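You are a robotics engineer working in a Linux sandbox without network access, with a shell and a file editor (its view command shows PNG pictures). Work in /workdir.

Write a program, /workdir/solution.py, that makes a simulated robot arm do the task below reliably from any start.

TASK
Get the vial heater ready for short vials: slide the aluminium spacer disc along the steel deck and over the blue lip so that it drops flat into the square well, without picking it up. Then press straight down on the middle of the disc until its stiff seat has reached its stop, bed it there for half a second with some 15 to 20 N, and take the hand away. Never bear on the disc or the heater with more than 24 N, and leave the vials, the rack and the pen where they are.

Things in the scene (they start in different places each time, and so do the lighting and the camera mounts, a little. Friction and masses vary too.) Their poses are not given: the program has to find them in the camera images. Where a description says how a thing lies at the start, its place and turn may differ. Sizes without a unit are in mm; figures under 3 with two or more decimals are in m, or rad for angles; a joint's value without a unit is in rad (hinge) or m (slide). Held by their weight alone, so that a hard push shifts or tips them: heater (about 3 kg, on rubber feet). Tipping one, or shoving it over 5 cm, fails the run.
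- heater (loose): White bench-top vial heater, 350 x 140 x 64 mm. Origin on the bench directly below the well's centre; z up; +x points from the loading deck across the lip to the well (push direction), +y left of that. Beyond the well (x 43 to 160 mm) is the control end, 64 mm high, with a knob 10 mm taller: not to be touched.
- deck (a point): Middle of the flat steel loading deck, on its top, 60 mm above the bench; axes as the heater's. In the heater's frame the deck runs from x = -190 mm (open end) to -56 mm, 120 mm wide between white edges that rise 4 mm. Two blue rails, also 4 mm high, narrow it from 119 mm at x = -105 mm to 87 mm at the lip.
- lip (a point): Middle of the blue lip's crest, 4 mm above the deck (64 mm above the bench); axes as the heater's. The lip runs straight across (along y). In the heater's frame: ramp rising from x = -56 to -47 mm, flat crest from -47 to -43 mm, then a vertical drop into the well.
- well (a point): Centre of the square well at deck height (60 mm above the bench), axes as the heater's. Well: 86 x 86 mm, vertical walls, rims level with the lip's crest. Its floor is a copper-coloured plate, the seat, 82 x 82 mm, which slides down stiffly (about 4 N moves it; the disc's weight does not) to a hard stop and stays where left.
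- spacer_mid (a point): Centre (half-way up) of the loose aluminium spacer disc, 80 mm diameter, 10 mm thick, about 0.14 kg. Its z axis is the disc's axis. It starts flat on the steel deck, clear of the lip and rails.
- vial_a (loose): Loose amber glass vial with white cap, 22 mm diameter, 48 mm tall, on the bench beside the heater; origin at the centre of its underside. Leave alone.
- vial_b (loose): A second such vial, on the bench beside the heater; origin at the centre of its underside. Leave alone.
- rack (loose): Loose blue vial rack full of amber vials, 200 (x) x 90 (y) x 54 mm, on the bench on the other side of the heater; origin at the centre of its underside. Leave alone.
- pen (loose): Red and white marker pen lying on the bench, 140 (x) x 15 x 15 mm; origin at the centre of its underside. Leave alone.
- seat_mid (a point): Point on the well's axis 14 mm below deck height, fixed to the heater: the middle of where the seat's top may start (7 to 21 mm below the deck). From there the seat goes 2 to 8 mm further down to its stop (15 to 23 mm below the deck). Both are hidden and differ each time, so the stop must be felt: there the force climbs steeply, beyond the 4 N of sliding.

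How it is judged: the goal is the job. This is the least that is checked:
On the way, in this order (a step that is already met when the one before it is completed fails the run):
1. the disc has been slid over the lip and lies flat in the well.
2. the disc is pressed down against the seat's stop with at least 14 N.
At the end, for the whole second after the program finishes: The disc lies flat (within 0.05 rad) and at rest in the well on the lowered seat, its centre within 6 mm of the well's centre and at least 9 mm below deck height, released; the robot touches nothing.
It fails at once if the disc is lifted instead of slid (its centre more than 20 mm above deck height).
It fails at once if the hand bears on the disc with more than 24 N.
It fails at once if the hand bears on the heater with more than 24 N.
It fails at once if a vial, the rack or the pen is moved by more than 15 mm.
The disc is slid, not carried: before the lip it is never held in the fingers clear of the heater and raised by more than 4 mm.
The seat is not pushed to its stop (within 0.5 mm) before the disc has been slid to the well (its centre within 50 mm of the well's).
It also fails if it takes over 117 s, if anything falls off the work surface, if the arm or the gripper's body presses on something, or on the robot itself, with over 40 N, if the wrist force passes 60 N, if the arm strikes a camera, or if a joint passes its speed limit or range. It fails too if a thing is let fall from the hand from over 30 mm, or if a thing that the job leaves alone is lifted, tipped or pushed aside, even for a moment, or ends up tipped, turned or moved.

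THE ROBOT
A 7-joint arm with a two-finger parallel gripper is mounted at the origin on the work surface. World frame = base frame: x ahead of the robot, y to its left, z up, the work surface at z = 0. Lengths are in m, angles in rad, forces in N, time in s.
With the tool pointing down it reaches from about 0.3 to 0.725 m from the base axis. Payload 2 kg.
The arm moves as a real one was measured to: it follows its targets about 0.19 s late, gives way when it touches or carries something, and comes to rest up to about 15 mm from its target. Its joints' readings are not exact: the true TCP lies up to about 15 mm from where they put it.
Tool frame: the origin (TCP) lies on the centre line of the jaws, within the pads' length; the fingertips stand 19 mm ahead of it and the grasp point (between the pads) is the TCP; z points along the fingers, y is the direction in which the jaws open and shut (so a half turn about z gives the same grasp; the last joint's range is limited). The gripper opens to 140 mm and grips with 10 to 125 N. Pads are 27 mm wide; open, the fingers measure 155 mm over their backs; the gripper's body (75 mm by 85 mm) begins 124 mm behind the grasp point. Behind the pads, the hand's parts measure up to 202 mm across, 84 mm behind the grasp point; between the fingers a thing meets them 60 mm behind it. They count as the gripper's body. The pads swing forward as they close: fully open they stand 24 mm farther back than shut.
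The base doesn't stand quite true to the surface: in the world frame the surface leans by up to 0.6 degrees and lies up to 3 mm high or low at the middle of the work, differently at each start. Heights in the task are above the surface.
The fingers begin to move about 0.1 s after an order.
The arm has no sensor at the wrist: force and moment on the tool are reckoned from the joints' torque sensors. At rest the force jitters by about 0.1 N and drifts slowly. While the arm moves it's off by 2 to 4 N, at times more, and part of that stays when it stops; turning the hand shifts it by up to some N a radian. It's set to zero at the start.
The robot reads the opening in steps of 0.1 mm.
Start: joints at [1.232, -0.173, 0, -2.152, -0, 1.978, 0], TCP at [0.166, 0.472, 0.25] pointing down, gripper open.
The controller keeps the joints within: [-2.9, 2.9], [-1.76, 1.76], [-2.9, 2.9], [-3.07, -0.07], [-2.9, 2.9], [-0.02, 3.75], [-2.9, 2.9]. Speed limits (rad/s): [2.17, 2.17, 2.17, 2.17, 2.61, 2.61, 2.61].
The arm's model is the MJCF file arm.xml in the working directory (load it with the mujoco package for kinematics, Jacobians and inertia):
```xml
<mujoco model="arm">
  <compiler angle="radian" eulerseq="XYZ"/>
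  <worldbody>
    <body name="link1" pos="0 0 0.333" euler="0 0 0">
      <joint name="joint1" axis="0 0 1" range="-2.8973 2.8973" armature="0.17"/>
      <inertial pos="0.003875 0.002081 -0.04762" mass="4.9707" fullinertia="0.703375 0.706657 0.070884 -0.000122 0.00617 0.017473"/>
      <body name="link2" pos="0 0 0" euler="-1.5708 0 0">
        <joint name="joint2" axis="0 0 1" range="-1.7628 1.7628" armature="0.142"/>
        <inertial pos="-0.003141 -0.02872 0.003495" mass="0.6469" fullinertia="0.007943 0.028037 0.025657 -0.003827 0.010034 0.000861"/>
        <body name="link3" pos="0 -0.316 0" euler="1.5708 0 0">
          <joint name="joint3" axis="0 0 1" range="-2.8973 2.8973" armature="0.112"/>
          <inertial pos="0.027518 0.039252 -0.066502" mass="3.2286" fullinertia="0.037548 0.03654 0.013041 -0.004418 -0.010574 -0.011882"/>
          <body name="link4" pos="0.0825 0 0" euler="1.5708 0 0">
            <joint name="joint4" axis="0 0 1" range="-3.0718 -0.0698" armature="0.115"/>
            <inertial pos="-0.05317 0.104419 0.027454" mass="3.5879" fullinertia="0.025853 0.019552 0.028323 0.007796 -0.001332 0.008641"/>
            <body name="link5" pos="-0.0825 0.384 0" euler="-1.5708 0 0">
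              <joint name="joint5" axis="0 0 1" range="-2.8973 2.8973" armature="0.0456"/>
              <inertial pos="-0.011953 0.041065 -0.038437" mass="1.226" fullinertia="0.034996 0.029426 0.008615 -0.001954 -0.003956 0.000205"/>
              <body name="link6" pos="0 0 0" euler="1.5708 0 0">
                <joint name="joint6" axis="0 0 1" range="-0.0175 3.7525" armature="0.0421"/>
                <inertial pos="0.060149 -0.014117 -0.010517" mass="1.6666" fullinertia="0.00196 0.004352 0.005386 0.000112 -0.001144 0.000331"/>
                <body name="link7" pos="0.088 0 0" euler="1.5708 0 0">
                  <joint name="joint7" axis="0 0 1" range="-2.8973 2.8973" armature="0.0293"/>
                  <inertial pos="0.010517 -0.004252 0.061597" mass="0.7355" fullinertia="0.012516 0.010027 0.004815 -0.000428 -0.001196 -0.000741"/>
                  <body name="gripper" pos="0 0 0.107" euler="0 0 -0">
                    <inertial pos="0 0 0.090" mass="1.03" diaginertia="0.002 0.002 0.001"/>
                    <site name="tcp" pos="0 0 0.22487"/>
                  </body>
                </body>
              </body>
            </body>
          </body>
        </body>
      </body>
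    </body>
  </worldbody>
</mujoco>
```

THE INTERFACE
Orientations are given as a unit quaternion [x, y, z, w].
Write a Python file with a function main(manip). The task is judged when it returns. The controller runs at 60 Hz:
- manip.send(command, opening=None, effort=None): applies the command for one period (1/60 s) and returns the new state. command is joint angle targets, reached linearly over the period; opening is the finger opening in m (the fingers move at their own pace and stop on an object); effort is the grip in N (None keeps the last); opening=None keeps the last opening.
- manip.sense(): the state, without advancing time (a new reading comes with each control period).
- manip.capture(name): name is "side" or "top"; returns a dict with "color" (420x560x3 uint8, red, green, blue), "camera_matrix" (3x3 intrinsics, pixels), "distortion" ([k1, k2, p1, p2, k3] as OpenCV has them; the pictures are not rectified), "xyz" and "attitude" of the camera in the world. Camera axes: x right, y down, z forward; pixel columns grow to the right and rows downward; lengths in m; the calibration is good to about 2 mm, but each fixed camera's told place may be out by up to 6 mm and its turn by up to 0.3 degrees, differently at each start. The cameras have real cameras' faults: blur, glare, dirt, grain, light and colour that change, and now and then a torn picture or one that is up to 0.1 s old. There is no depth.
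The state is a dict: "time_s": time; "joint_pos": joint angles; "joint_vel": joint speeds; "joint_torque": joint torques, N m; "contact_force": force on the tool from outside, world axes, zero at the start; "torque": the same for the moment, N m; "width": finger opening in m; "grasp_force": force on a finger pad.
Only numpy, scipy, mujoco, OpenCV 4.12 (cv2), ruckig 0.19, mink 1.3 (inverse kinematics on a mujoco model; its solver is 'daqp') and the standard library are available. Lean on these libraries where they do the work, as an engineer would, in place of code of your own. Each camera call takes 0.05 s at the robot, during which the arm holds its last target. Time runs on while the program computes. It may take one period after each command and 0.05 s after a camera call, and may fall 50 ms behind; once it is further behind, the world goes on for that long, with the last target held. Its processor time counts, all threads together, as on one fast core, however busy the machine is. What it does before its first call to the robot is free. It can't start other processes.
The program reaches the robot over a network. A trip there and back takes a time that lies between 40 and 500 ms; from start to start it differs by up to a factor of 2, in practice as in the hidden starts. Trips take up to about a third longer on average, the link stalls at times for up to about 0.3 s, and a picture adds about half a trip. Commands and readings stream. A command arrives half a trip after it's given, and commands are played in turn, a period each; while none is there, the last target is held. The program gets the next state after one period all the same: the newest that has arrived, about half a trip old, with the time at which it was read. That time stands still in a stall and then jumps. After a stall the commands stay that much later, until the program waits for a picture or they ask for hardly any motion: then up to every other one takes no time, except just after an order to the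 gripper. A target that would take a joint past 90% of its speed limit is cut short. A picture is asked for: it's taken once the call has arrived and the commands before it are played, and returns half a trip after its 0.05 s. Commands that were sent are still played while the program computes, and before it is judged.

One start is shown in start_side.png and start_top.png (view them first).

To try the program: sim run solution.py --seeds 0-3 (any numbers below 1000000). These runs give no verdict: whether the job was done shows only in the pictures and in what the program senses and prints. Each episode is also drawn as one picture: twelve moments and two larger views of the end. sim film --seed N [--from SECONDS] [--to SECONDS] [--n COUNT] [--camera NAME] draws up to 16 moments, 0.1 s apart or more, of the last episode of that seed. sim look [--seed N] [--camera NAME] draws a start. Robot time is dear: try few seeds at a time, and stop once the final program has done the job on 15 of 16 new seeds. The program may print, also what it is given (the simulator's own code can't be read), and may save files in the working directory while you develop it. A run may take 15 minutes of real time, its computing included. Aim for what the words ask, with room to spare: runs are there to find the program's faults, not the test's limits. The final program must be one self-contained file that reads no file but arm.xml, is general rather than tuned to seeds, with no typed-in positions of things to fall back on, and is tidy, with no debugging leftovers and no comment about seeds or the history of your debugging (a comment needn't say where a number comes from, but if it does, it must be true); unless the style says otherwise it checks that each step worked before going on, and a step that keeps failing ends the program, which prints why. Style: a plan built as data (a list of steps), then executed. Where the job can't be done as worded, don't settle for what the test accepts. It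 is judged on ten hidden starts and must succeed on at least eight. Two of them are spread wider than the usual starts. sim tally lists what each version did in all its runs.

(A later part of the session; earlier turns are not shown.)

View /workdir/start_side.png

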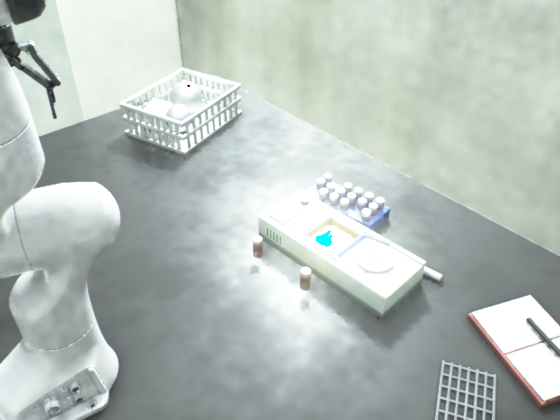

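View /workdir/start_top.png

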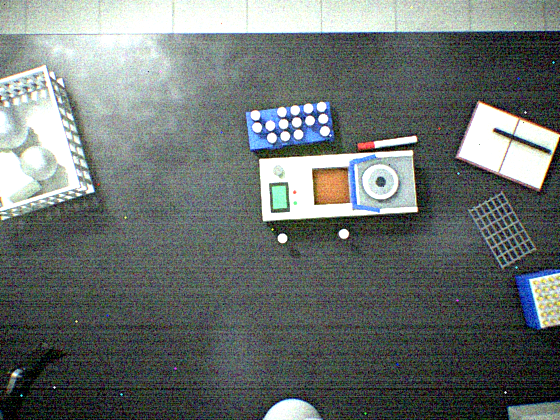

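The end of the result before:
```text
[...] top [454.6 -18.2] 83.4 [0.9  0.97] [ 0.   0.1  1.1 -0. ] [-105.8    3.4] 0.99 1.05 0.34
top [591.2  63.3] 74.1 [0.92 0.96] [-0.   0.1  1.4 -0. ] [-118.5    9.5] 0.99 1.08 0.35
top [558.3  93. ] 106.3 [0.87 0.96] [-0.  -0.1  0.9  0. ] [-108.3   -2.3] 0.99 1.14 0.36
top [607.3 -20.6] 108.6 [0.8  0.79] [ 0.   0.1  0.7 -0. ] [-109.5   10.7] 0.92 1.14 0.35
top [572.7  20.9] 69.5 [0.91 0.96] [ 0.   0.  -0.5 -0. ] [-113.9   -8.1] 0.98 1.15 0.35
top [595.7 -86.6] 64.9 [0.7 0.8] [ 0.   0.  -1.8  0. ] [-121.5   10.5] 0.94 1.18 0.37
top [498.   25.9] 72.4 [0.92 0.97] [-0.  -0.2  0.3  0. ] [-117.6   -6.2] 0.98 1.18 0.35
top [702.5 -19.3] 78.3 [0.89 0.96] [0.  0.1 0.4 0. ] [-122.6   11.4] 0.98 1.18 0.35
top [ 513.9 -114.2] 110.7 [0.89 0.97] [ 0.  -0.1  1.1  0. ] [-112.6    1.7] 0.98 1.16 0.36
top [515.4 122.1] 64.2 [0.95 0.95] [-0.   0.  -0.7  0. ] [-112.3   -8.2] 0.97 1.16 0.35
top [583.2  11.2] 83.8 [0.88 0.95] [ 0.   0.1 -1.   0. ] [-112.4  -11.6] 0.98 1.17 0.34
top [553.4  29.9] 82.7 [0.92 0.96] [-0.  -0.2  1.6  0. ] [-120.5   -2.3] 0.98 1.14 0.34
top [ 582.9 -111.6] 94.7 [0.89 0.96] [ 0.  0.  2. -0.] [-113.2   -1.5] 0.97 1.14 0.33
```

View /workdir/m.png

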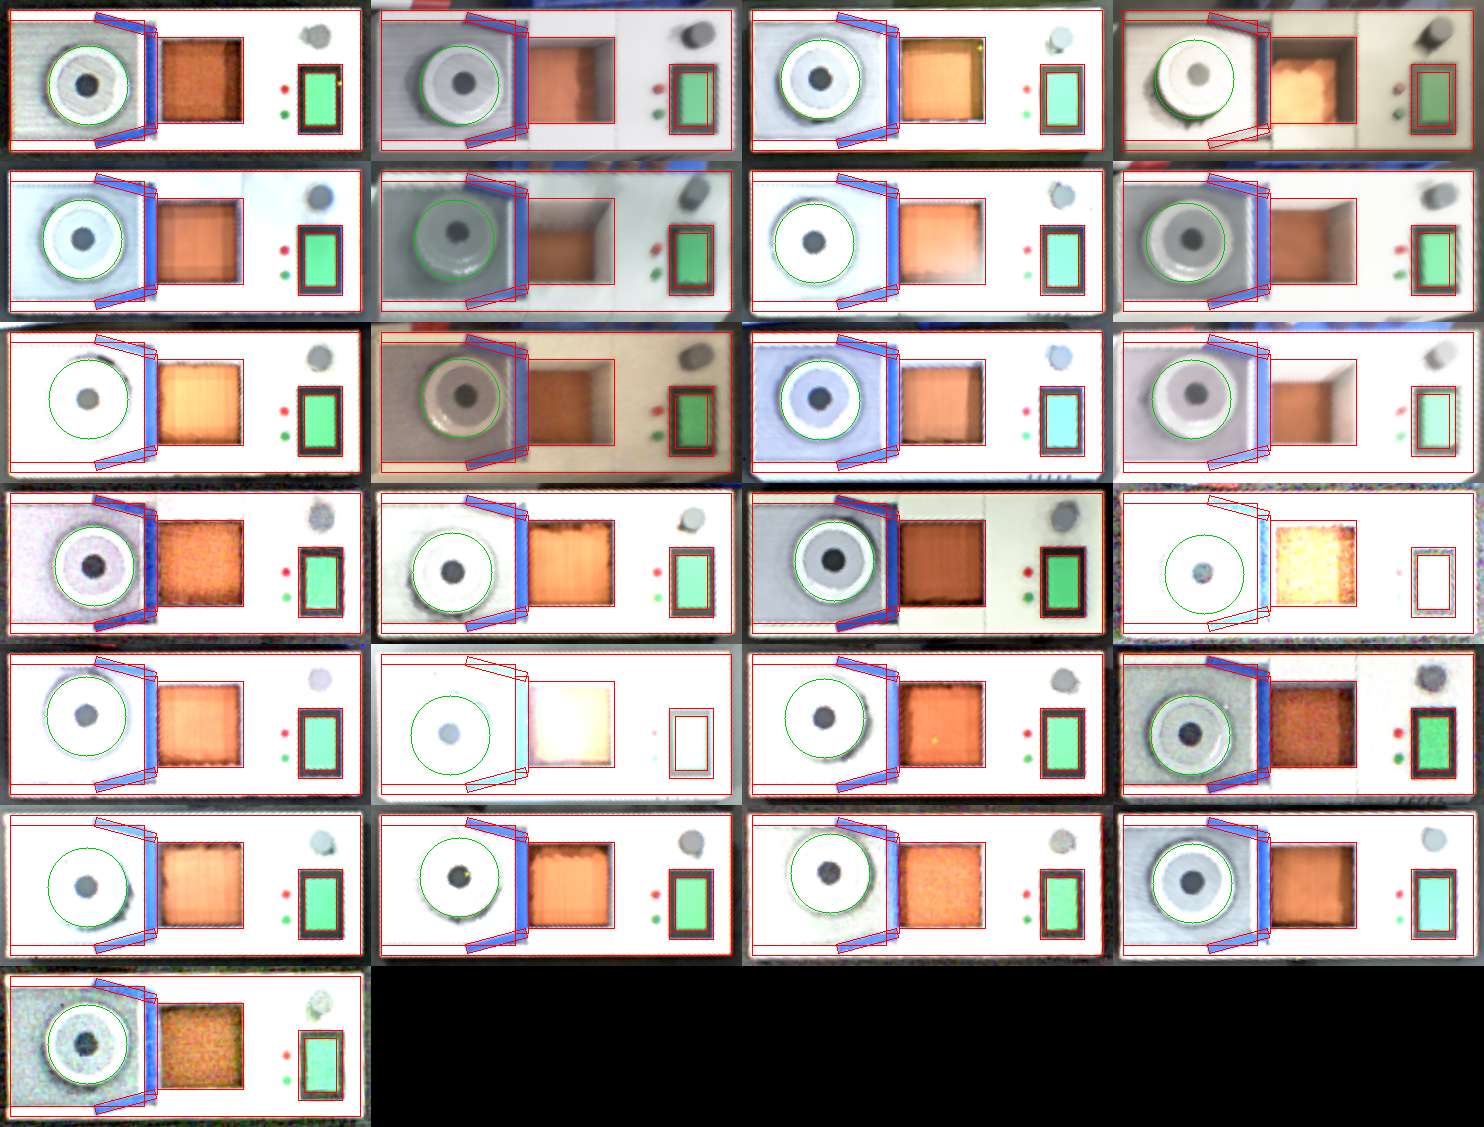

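```bash
cd /workdir; cat > armx.py <<'E'
import mujoco, pickle, time
DT=1/60
class Kin:
    def __init__(s):
        s.m=mujoco.MjModel.from_xml_path("arm.xml"); s.d=mujoco.MjData(s.m)
    def fk(s,q):
        s.d.qpos[:]=q; mujoco.mj_kinematics(s.m,s.d); mujoco.mj_comPos(s.m,s.d)
        J=np.zeros((6,7)); mujoco.mj_jacSite(s.m,s.d,J[:3],J[3:],0)
        return s.d.site_xpos[0].copy(), s.d.site_xmat[0].reshape(3,3).copy(), J
    def ik(s,p,Rm,q,n=3):
        q=q.copy()
        for _ in range(n):
            a,b,J=s.fk(q); e=np.r_[p-a,Rotation.from_matrix(Rm@b.T).as_rotvec()]
            i=[0,1,3,4,5,6]; q[i]+=np.linalg.solve(J[:,i],e*min(1,.2/max(np.linalg.norm(e),1e-9)))
        return q
def down(yaw): return Rotation.from_euler('z',yaw).as_matrix()@np.diag([1,-1,-1.])
E
cat > e1m.py <<'E'
def main(manip):
    k=Kin(); L=[]; pics={}
    s=manip.sense(); q=s['joint_pos'].copy()
    pics['top']=[manip.capture('top') for _ in range(2)];pics['side']=[manip.capture('side') for _ in range(1)]
    v=View(pics['top']); f=search_heater(v); f,_,_=refine_heater(v,f); d,_=find_disc(v,f,.07)
    st={'q':q,'tag':''}
    def send(q,op=None):
        s=manip.send(q,opening=op); st['q']=q; L.append((st['tag'],q.copy(),s)); return s
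    Rm=down(f.yaw-np.pi/2)
    p=np.r_[d,.07+.019+.04]
    q1=k.ik(f.to_world(p),Rm,q,40); print(q1)
    def mj(T):
        u=np.arange(1,int(T*60)+1)/int(T*60); return u**3*(10-15*u+6*u*u)
    def hold(T,op=None):
        for _ in range(int(T*60)): s=send(st['q'],op)
        return s
    def line(dp,T):
        a=p.copy()
        for u in np.arange(1,int(T*60)+1)/int(T*60):
            p[:]=a+np.array(dp)*u; send(k.ik(f.to_world(p),Rm,st['q'],1))
    st['tag']='go'
    for u in mj(3): send(q+(q1-q)*u,0.0)
    hold(1.5)
    pics['h_top']=[manip.capture('top')];pics['h_side']=[manip.capture('side')];pics['h_s']=manip.sense()
    st['tag']='air'
    for dp,T in (([.04,0,0],2.5),([-.04,0,0],2.5),([0,.03,0],2),([0,-.03,0],2),([0,0,.03],2),([0,0,-.03],2)):
        line(dp,T); hold(.8)
    st['tag']='touch'
    s=hold(.3); f0=s['contact_force'][2]
    for i in range(900):
        p[2]-=.006*DT; s=send(k.ik(f.to_world(p),Rm,st['q'],1))
        if s['contact_force'][2]-f0>10: break
    hold(1)
    pics['t_top']=[manip.capture('top')];pics['t_side']=[manip.capture('side')];pics['t_s']=manip.sense()
    st['tag']='up'
    line([0,0,.03],4);hold(1,.04)
    pics['u_side']=[manip.capture('side')];pics['u_s']=manip.sense()
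    pickle.dump((L,pics,(f.origin,f.yaw),d),open(f'data/e1_{time.time():.3f}.pkl','wb'))
E
cat vis.py armx.py e1m.py > e1.py; sim run e1.py --seeds 1-2
```

```text
seed 1: ran (43.83 s, 0.25 s of it while the program computed)
  peaks (forces smoothed over 0.04 s; joint_speed as a share of its limit): {'wrist_N': 11.74, 'joint_speed': 0.29}
  printed:
    [ 2.13067158e-01  1.33479677e-02 -1.11436205e-04 -2.26530854e+00
     -7.71084563e-06  2.27865651e+00 -2.39859909e-01]
seed 2: ran (44.03 s, 0.26 s of it while the program computed)
  peaks (forces smoothed over 0.04 s; joint_speed as a share of its limit): {'wrist_N': 13.51, 'joint_speed': 0.5}
  printed:
    [-4.99161019e-01 -2.39748658e-01 -1.62364561e-04 -2.55254819e+00
     -6.19863181e-05  2.31279954e+00 -9.44773688e-02]
seed 1 drawn, picture: /workdir/pics/film_8_1.png
seed 2 drawn, picture: /workdir/pics/film_8_2.png
2 run
```

```bash
cd /workdir; python -c "import matplotlib; print(matplotlib.__version__)"; cat > pl.py <<'E'
import cv2,numpy as np
COL=[(0,0,220),(0,160,0),(220,0,0),(0,160,200),(200,0,200),(160,160,0),(0,0,0)]
def plot(t,Y,title,W=1500,H=230,marks=(),lim=None):
    im=np.full((H,W,3),255,np.uint8);Y=np.asarray(Y).reshape(len(t),-1);lo,hi=lim or (np.nanmin(Y),np.nanmax(Y)+1e-9)
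    X=lambda t:50+(np.asarray(t)-t0)/(t1-t0)*(W-60);t0,t1=t[0],t[-1];V=lambda y:H-15-(y-lo)/(hi-lo)*(H-30)
    st=10**np.floor(np.log10((hi-lo)/3));st*=1 if (hi-lo)/st<8 else 2 if (hi-lo)/st<16 else 5
    for y in np.arange(np.ceil(lo/st)*st,hi,st): cv2.line(im,(50,int(V(y))),(W,int(V(y))),(220,)*3);cv2.putText(im,f'{y:.4g}',(0,int(V(y))+4),0,.4,(0,0,0))
    for x in np.arange(np.ceil(t0),t1,1 if t1-t0<30 else 2): cv2.line(im,(int(X(x)),0),(int(X(x)),H-12),(220,)*3);cv2.putText(im,f'{x:.0f}',(int(X(x))-6,H-2),0,.4,(0,0,0))
    for i in range(Y.shape[1]): cv2.polylines(im,[np.c_[X(t),V(Y[:,i])].astype(np.int32)],False,COL[i%7],1,cv2.LINE_AA)
    cv2.putText(im,title,(60,14),0,.5,(0,0,0));return im
E
cat > a1.py <<'E'
exec(open('vis.py').read());exec(open('armx.py').read())
from pl import *;import glob
k=Kin();o=[];ims=[]
for fn in sorted(glob.glob('data/e1_*')):
    L,pics,(og,yaw),d=pickle.load(open(fn,'rb'));f=Frame(*og[:2],yaw)
    L=L[150:]
    t=np.arange(len(L))/60
    pc=np.array([f.to_local(k.fk(l[1])[0]) for l in L]);pm=np.array([f.to_local(k.fk(l[2]['joint_pos'])[0]) for l in L])
    F=np.array([l[2]['contact_force']@f.axes for l in L]);p0=pc[60]
    o+=[plot(t,np.c_[pc-p0,pm-p0]*1e3,'cmd,meas',H=330),plot(t,F,'F'),plot(t,[(l[1]-l[2]['joint_pos'])*1e3 for l in L],'qerr',lim=(-25,25))]
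    row=[]
    for n in ('h_top','h_side','t_side','u_side'):
        v=View(pics[n]);c=v.project(f.to_world(np.r_[d,.09])).astype(int)
        row.append(cv2.resize(v.image[c[1]-60:c[1]+40,c[0]-45:c[0]+45].astype(np.uint8)[...,::-1],None,fx=5,fy=5,interpolation=cv2.INTER_CUBIC))
    ims.append(np.hstack(row));print(f.to_local(k.fk(pics['t_s']['joint_pos'])[0]),d,pics['t_s']['width'])
cv2.imwrite('m.png',np.vstack(o));cv2.imwrite('m2.png',np.vstack(ims))
E
python a1.py
```

View /workdir/m.png

View /workdir/m2.png

View /workdir/pics/film_8_1.png

```text
[-0.11068668  0.00207923  0.08968205] [-0.11203768  0.00526576] 0.0
[-0.12055591 -0.00312208  0.09245537] [-0.11758346 -0.00171604] -0.0
Traceback (most recent call last):
  File "<string>", line 1, in <module>
    import matplotlib; print(matplotlib.__version__)
    ^^^^^^^^^^^^^^^^^
ModuleNotFoundError: No module named 'matplotlib'
```

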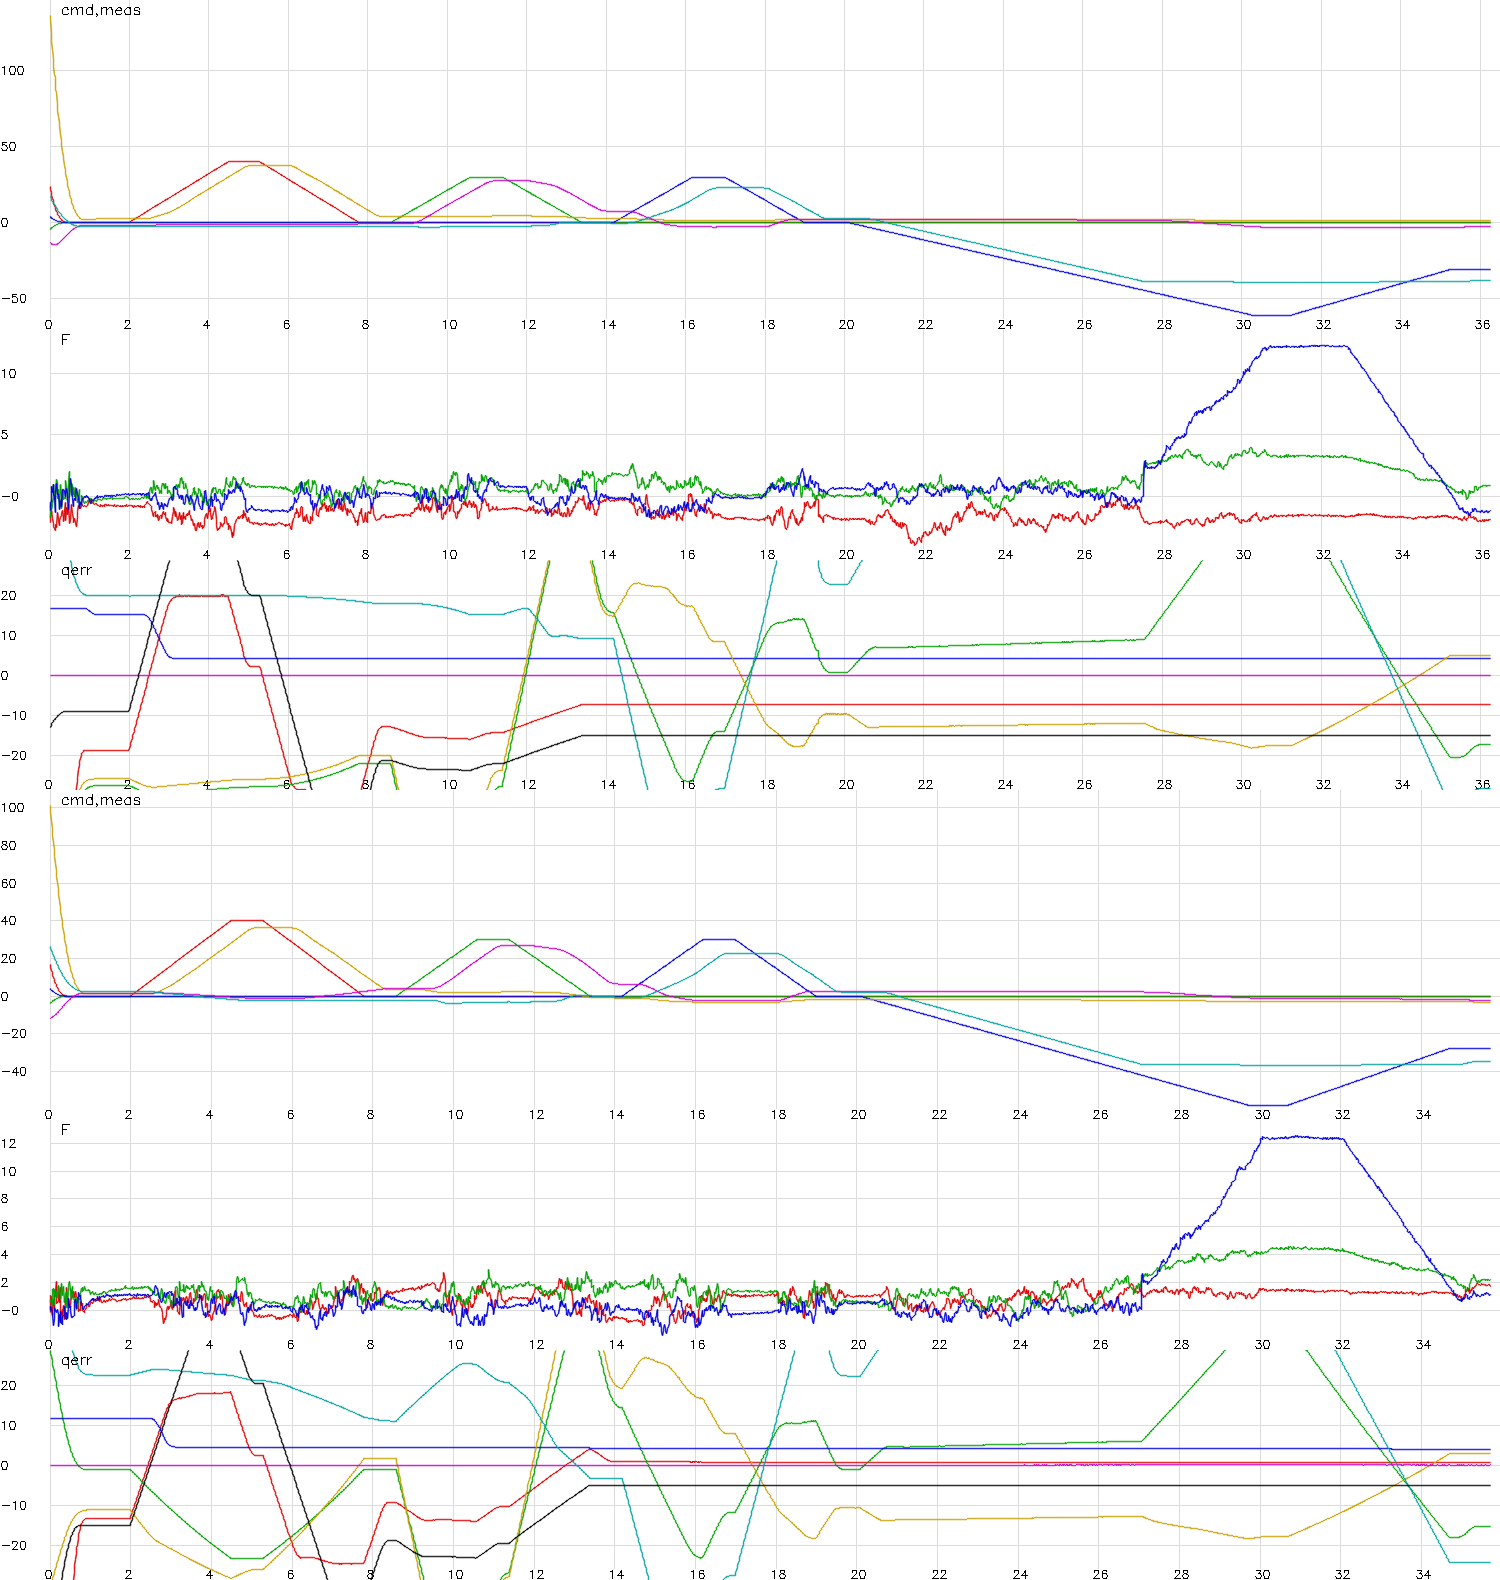

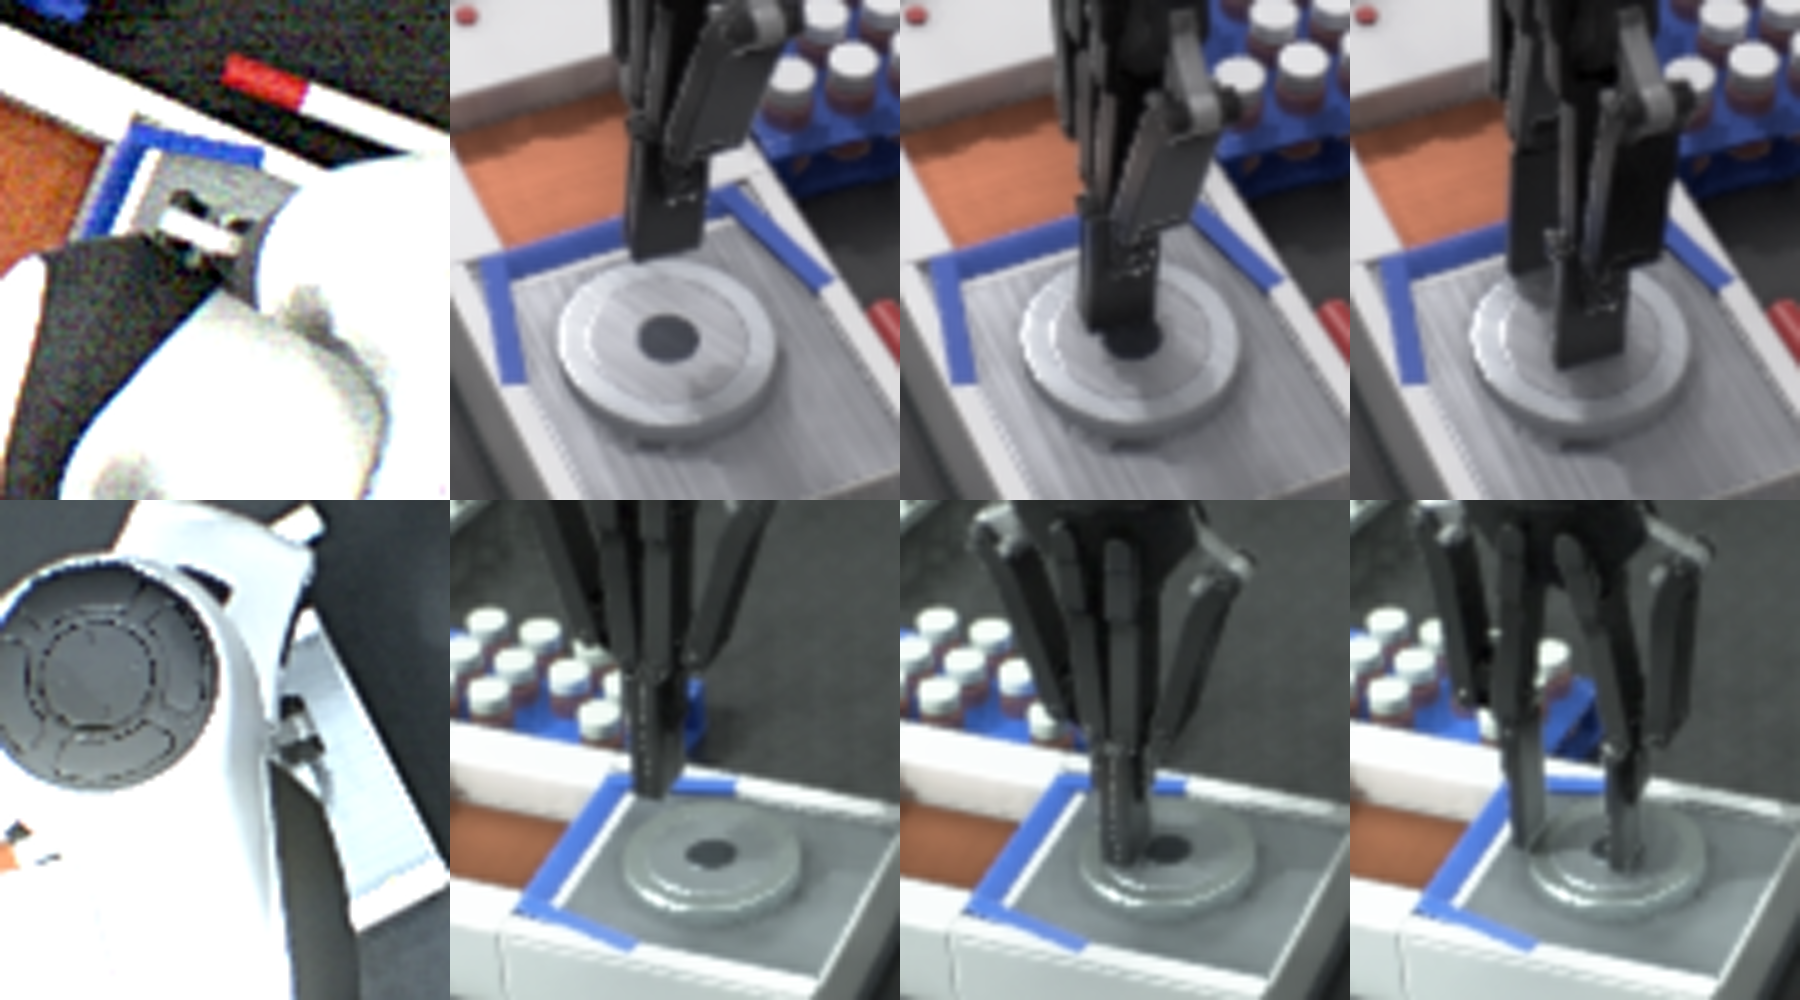

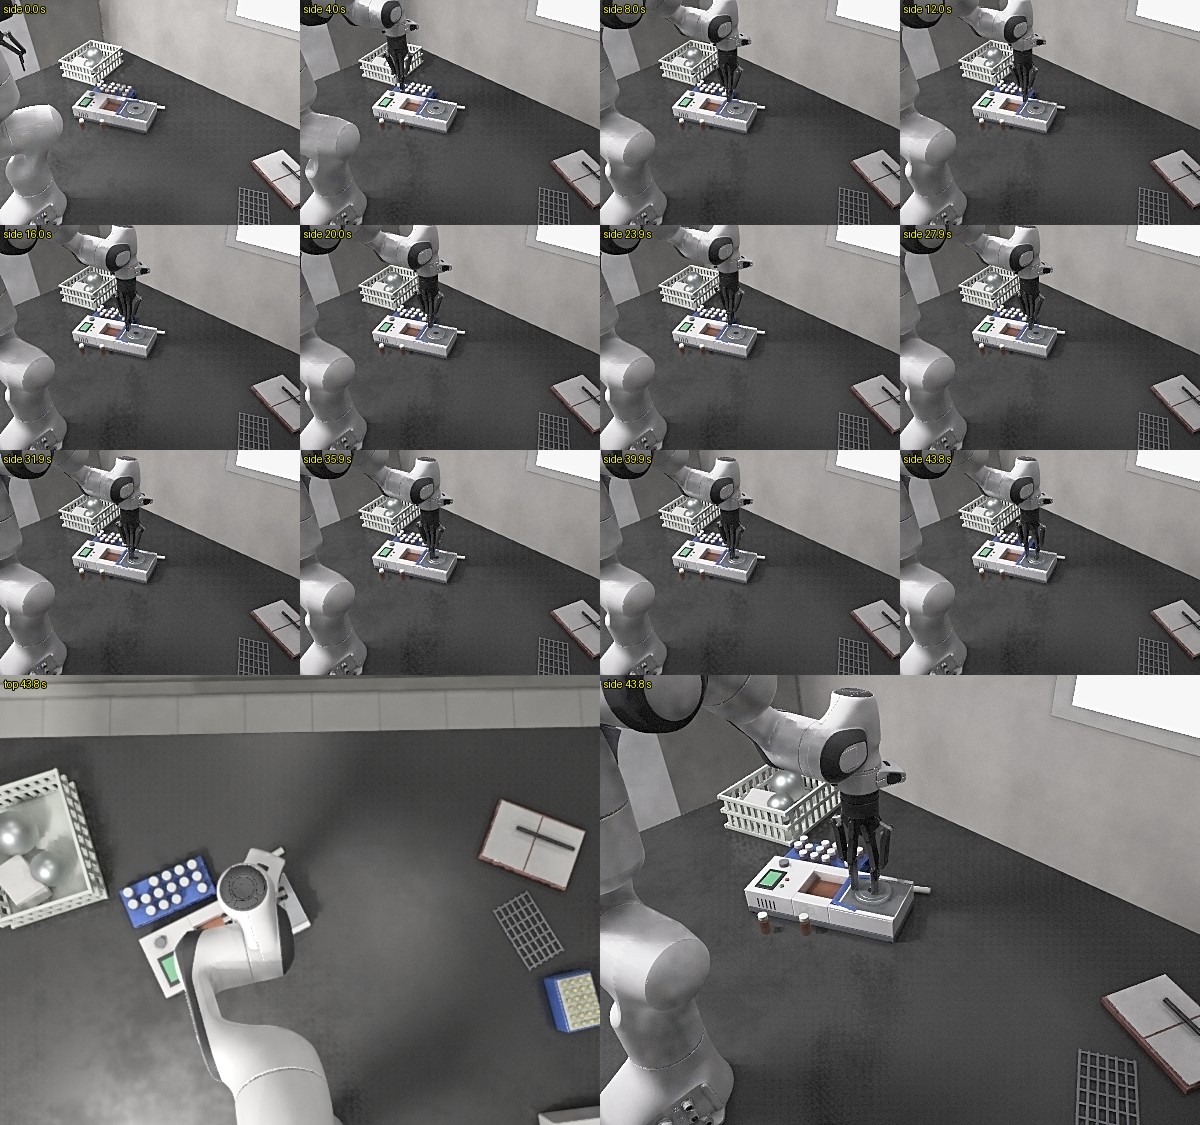

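```bash
cd /workdir; cat > a2.py <<'E'
exec(open('vis.py').read());exec(open('armx.py').read())
from pl import *;import glob
from scipy.optimize import least_squares
from scipy.ndimage import gaussian_filter1d as gf
np.set_printoptions(precision=3,suppress=True,linewidth=150)
k=Kin();o=[]
for fn in sorted(glob.glob('data/e1_*')):
    L,pics,(og,yaw),d=pickle.load(open(fn,'rb'))
    ts=np.array([l[2]['time_s'] for l in L]);print(np.unique(np.round(np.diff(ts)*60,1),return_counts=True),ts[:30])
    L=L[270:2040]
    qc=np.array([l[1] for l in L]);q=np.array([l[2]['joint_pos'] for l in L]);v=np.gradient(gf(q,2,axis=0),axis=0)*60
    F=np.array([l[2]['contact_force'] for l in L]);F=F*(np.arange(len(F))>np.argmax(F[:,2]>2.8)-2)[:,None]*0+F*(gf(F[:,2],10)>2.5)[:,None]
    J=np.array([k.fk(a)[2] for a in q]);n=np.arange(len(q))
    def tau(x):
        e=np.array([np.interp(n-x[0],n,c) for c in qc.T]).T-q
        Kx=np.r_[[x[1]]*3,[15]*3];Kq=np.array([40,30,50,25,35,25,10]);Kd=np.array([4,6,5,5,3,2,1]);Dx=np.array([37,37,37,2,2,2])
        return e*Kq+np.einsum('nij,ni->nj',J,Kx*np.einsum('nij,nj->ni',J,e)-x[2]*Dx*np.einsum('nij,nj->ni',J,v))-x[2]*Kd*v+np.einsum('nij,ni->nj',J[:,:3],F)
    mv=abs(v)>.006
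    res=lambda x:((tau(x)-x[3:10]*np.sign(v)-x[10:17])*mv).ravel()
    r=least_squares(res,np.r_[10,400,1,np.ones(7)*.5,np.zeros(7)],loss='soft_l1',f_scale=.05,x_scale='jac');print(r.x,np.std(r.fun))
    o+=[plot(n/60,tau(r.x),'tau',H=400,lim=(-2,2)),plot(n/60,v,'v')]
cv2.imwrite('m.png',np.vstack(o))
E
python a2.py
```

View /workdir/m.png

```text
(array([ 0. ,  0.5,  1. ,  1.5,  3.5,  4.5, 56.5]), array([   5,  338, 1643,  335,    1,    1,    2])) [1.525 1.533 1.558 1.567 1.583 1.6   1.625 1.633 1.658 1.667 1.692 1.708 1.717 1.742 1.758 1.775 1.792 1.808 1.825 1.842 1.858 1.875 1.892 1.9
 1.925 1.942 1.958 1.975 1.992 2.   ]
[    58.579    -60.38      -0.126     -0.446      0.093  76777.022      0.051 -98966.88       0.355      0.214     -0.217     -0.331 -76776.412
     -0.03      -0.         0.146      0.003] 0.061615283974478595
(array([ 0.5,  1. ,  1.5, 62. ]), array([ 107, 2075,  108,    2])) [1.625 1.65  1.667 1.683 1.7   1.717 1.733 1.75  1.767 1.783 1.8   1.817 1.833 1.85  1.867 1.883 1.9   1.917 1.925 1.95  1.967 1.983 2.    2.017
 2.033 2.05  2.067 2.083 2.092 2.117]
[  62.455 -110.531   -0.109   -0.203   -0.004  -36.905    0.165  -84.224    0.341    0.277   -0.192   -0.217   37.636   -0.102   -0.       0.132
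   -0.038] 0.06375545488294573
```

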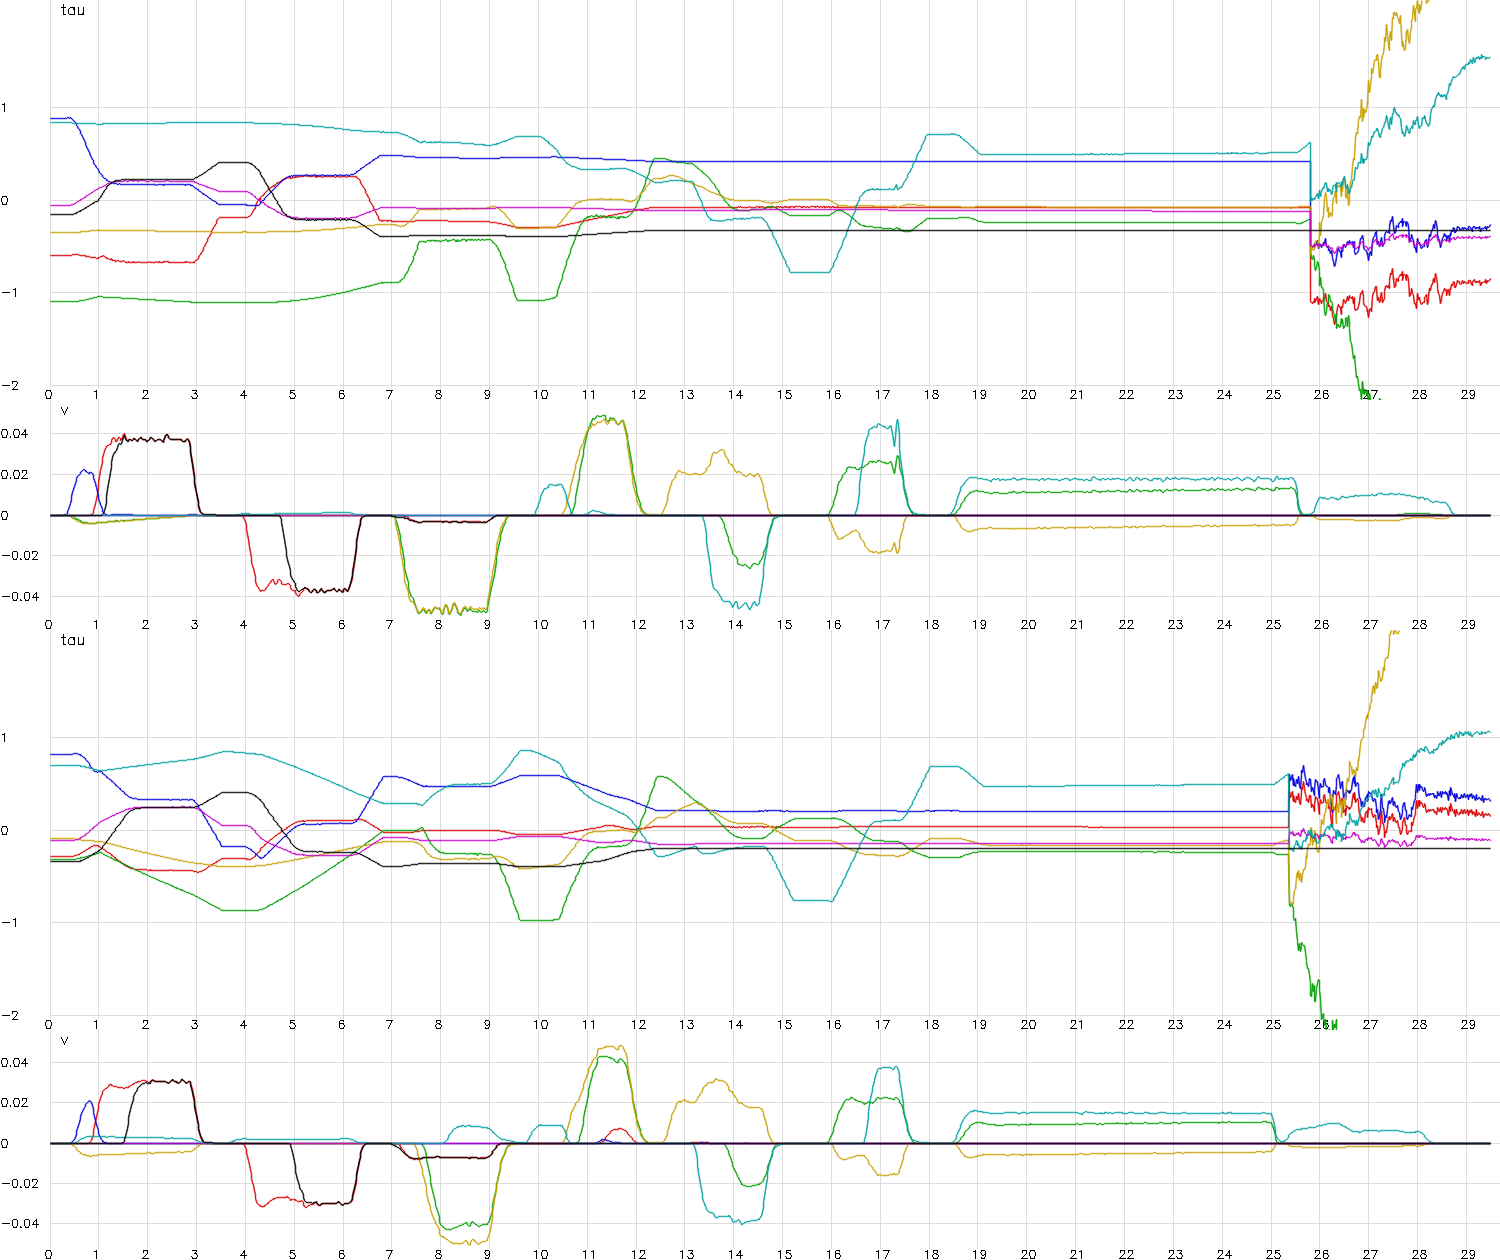

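```bash
cd /workdir; cat > a2.py <<'E'
exec(open('vis.py').read());exec(open('armx.py').read())
from pl import *;import glob
from scipy.optimize import least_squares
from scipy.ndimage import gaussian_filter1d as gf
np.set_printoptions(precision=3,suppress=True,linewidth=150)
k=Kin();o=[]
for fn in sorted(glob.glob('data/e1_*')):
    L,pics,(og,yaw),d=pickle.load(open(fn,'rb'))
    ts=np.array([l[2]['time_s'] for l in L])
    qc=np.array([l[1] for l in L]);q=np.array([l[2]['joint_pos'] for l in L]);v=np.array([l[2]['joint_vel'] for l in L]);T=np.array([l[2]['joint_torque'] for l in L])
    F=np.array([l[2]['contact_force'] for l in L])
    # unloading phase: joints stuck, target moving -> torque change = K * target change
    i0=np.argmax([l[0]=='up' for l in L]);i=np.arange(i0+100,i0+200)
    sl=lambda Y:np.polyfit(i/60,Y[i],1)[0]
    J=k.fk(q[i0])[2];print('dqc',sl(qc),'dq',sl(q),'\ndT',sl(T),'dF',sl(F))
    for kx in (400,750): print(kx,(np.diag([40,30,50,25,35,25,10])+J.T@np.diag([kx]*3+[15]*3)@J)@(sl(qc)-sl(q)))
    qc,q,v=qc[270:1780],q[270:1780],gf(v[270:1780],2,axis=0)
    J=np.array([k.fk(a)[2] for a in q]);n=np.arange(len(q))
    def tau(x):
        e=np.array([np.interp(n-x[0],n,c) for c in qc.T]).T-q
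        Kx=np.r_[[400]*3,[15]*3];Kq=np.array([40,30,50,25,35,25,10]);Kd=np.array([4,6,5,5,3,2,1]);Dx=np.array([37,37,37,2,2,2])
        return e*Kq+np.einsum('nij,ni->nj',J,Kx*np.einsum('nij,nj->ni',J,e)-Dx*np.einsum('nij,nj->ni',J,v))-Kd*v
    o+=[plot(n/60,tau([14]),'tau',H=500,lim=(-2.5,2.5)),plot(n/60,v,'v')]
cv2.imwrite('m.png',np.vstack(o))
E
python a2.py
```

View /workdir/m.png

```text
dqc [ 0.    -0.016 -0.     0.006 -0.    -0.022  0.   ] dq [ 0. -0.  0. -0.  0. -0. -0.] 
dT [ 0.081 -1.81   0.088  1.366 -0.008 -0.293 -0.005] dF [ 0.799 -0.56  -4.736]
400 [ 0.003 -1.764  0.003  1.316  0.002 -0.309 -0.   ]
750 [ 0.005 -2.884  0.006  2.342  0.003 -0.088 -0.   ]
dqc [-0.    -0.013  0.     0.005 -0.    -0.019  0.   ] dq [-0. -0.  0.  0. -0. -0. -0.] 
dT [-0.052 -1.92  -0.057  1.344  0.004 -0.216  0.011] dF [ 0.63   0.24  -4.053]
400 [-0.004 -1.923 -0.007  1.34  -0.    -0.221  0.001]
750 [-0.007 -3.267 -0.01   2.397 -0.001 -0.002  0.001]
```

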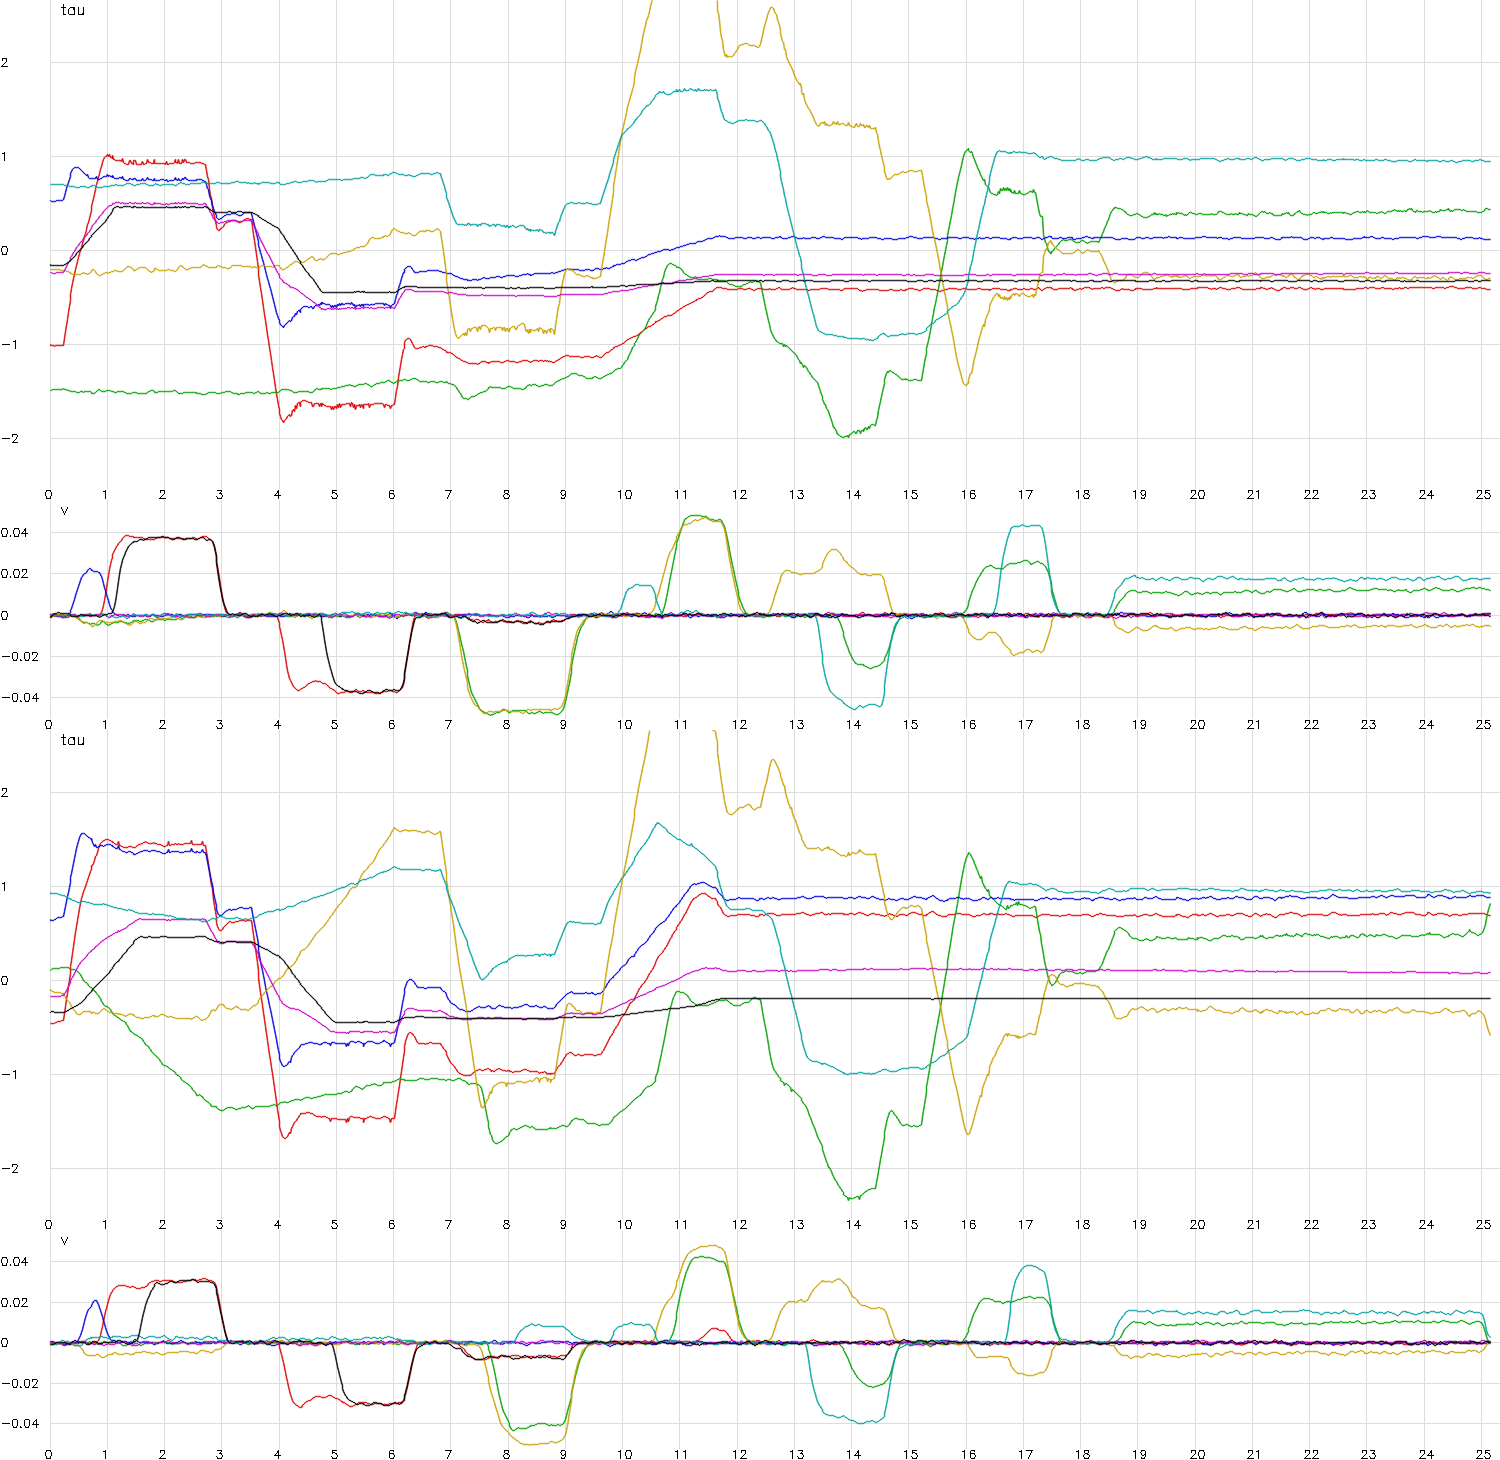

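```bash
cd /workdir; for s in $(seq 6 34); do sim look --seed $s --camera side; done | awk '{print $2}' > sides.txt; python -c "
import cv2,numpy as np
fs=open('sides.txt').read().split()+['start_side.png']
ims=[cv2.resize(cv2.imread(f)[120:360,170:480],None,fx=1.1,fy=1.1) for f in fs]
for i,m in enumerate(ims): cv2.putText(m,str(i+6),(3,18),0,.6,(0,0,255),2)
cv2.imwrite('m.png',np.vstack([np.hstack(ims[i:i+5]) for i in range(0,30,5)]))"
```

View /workdir/m.png

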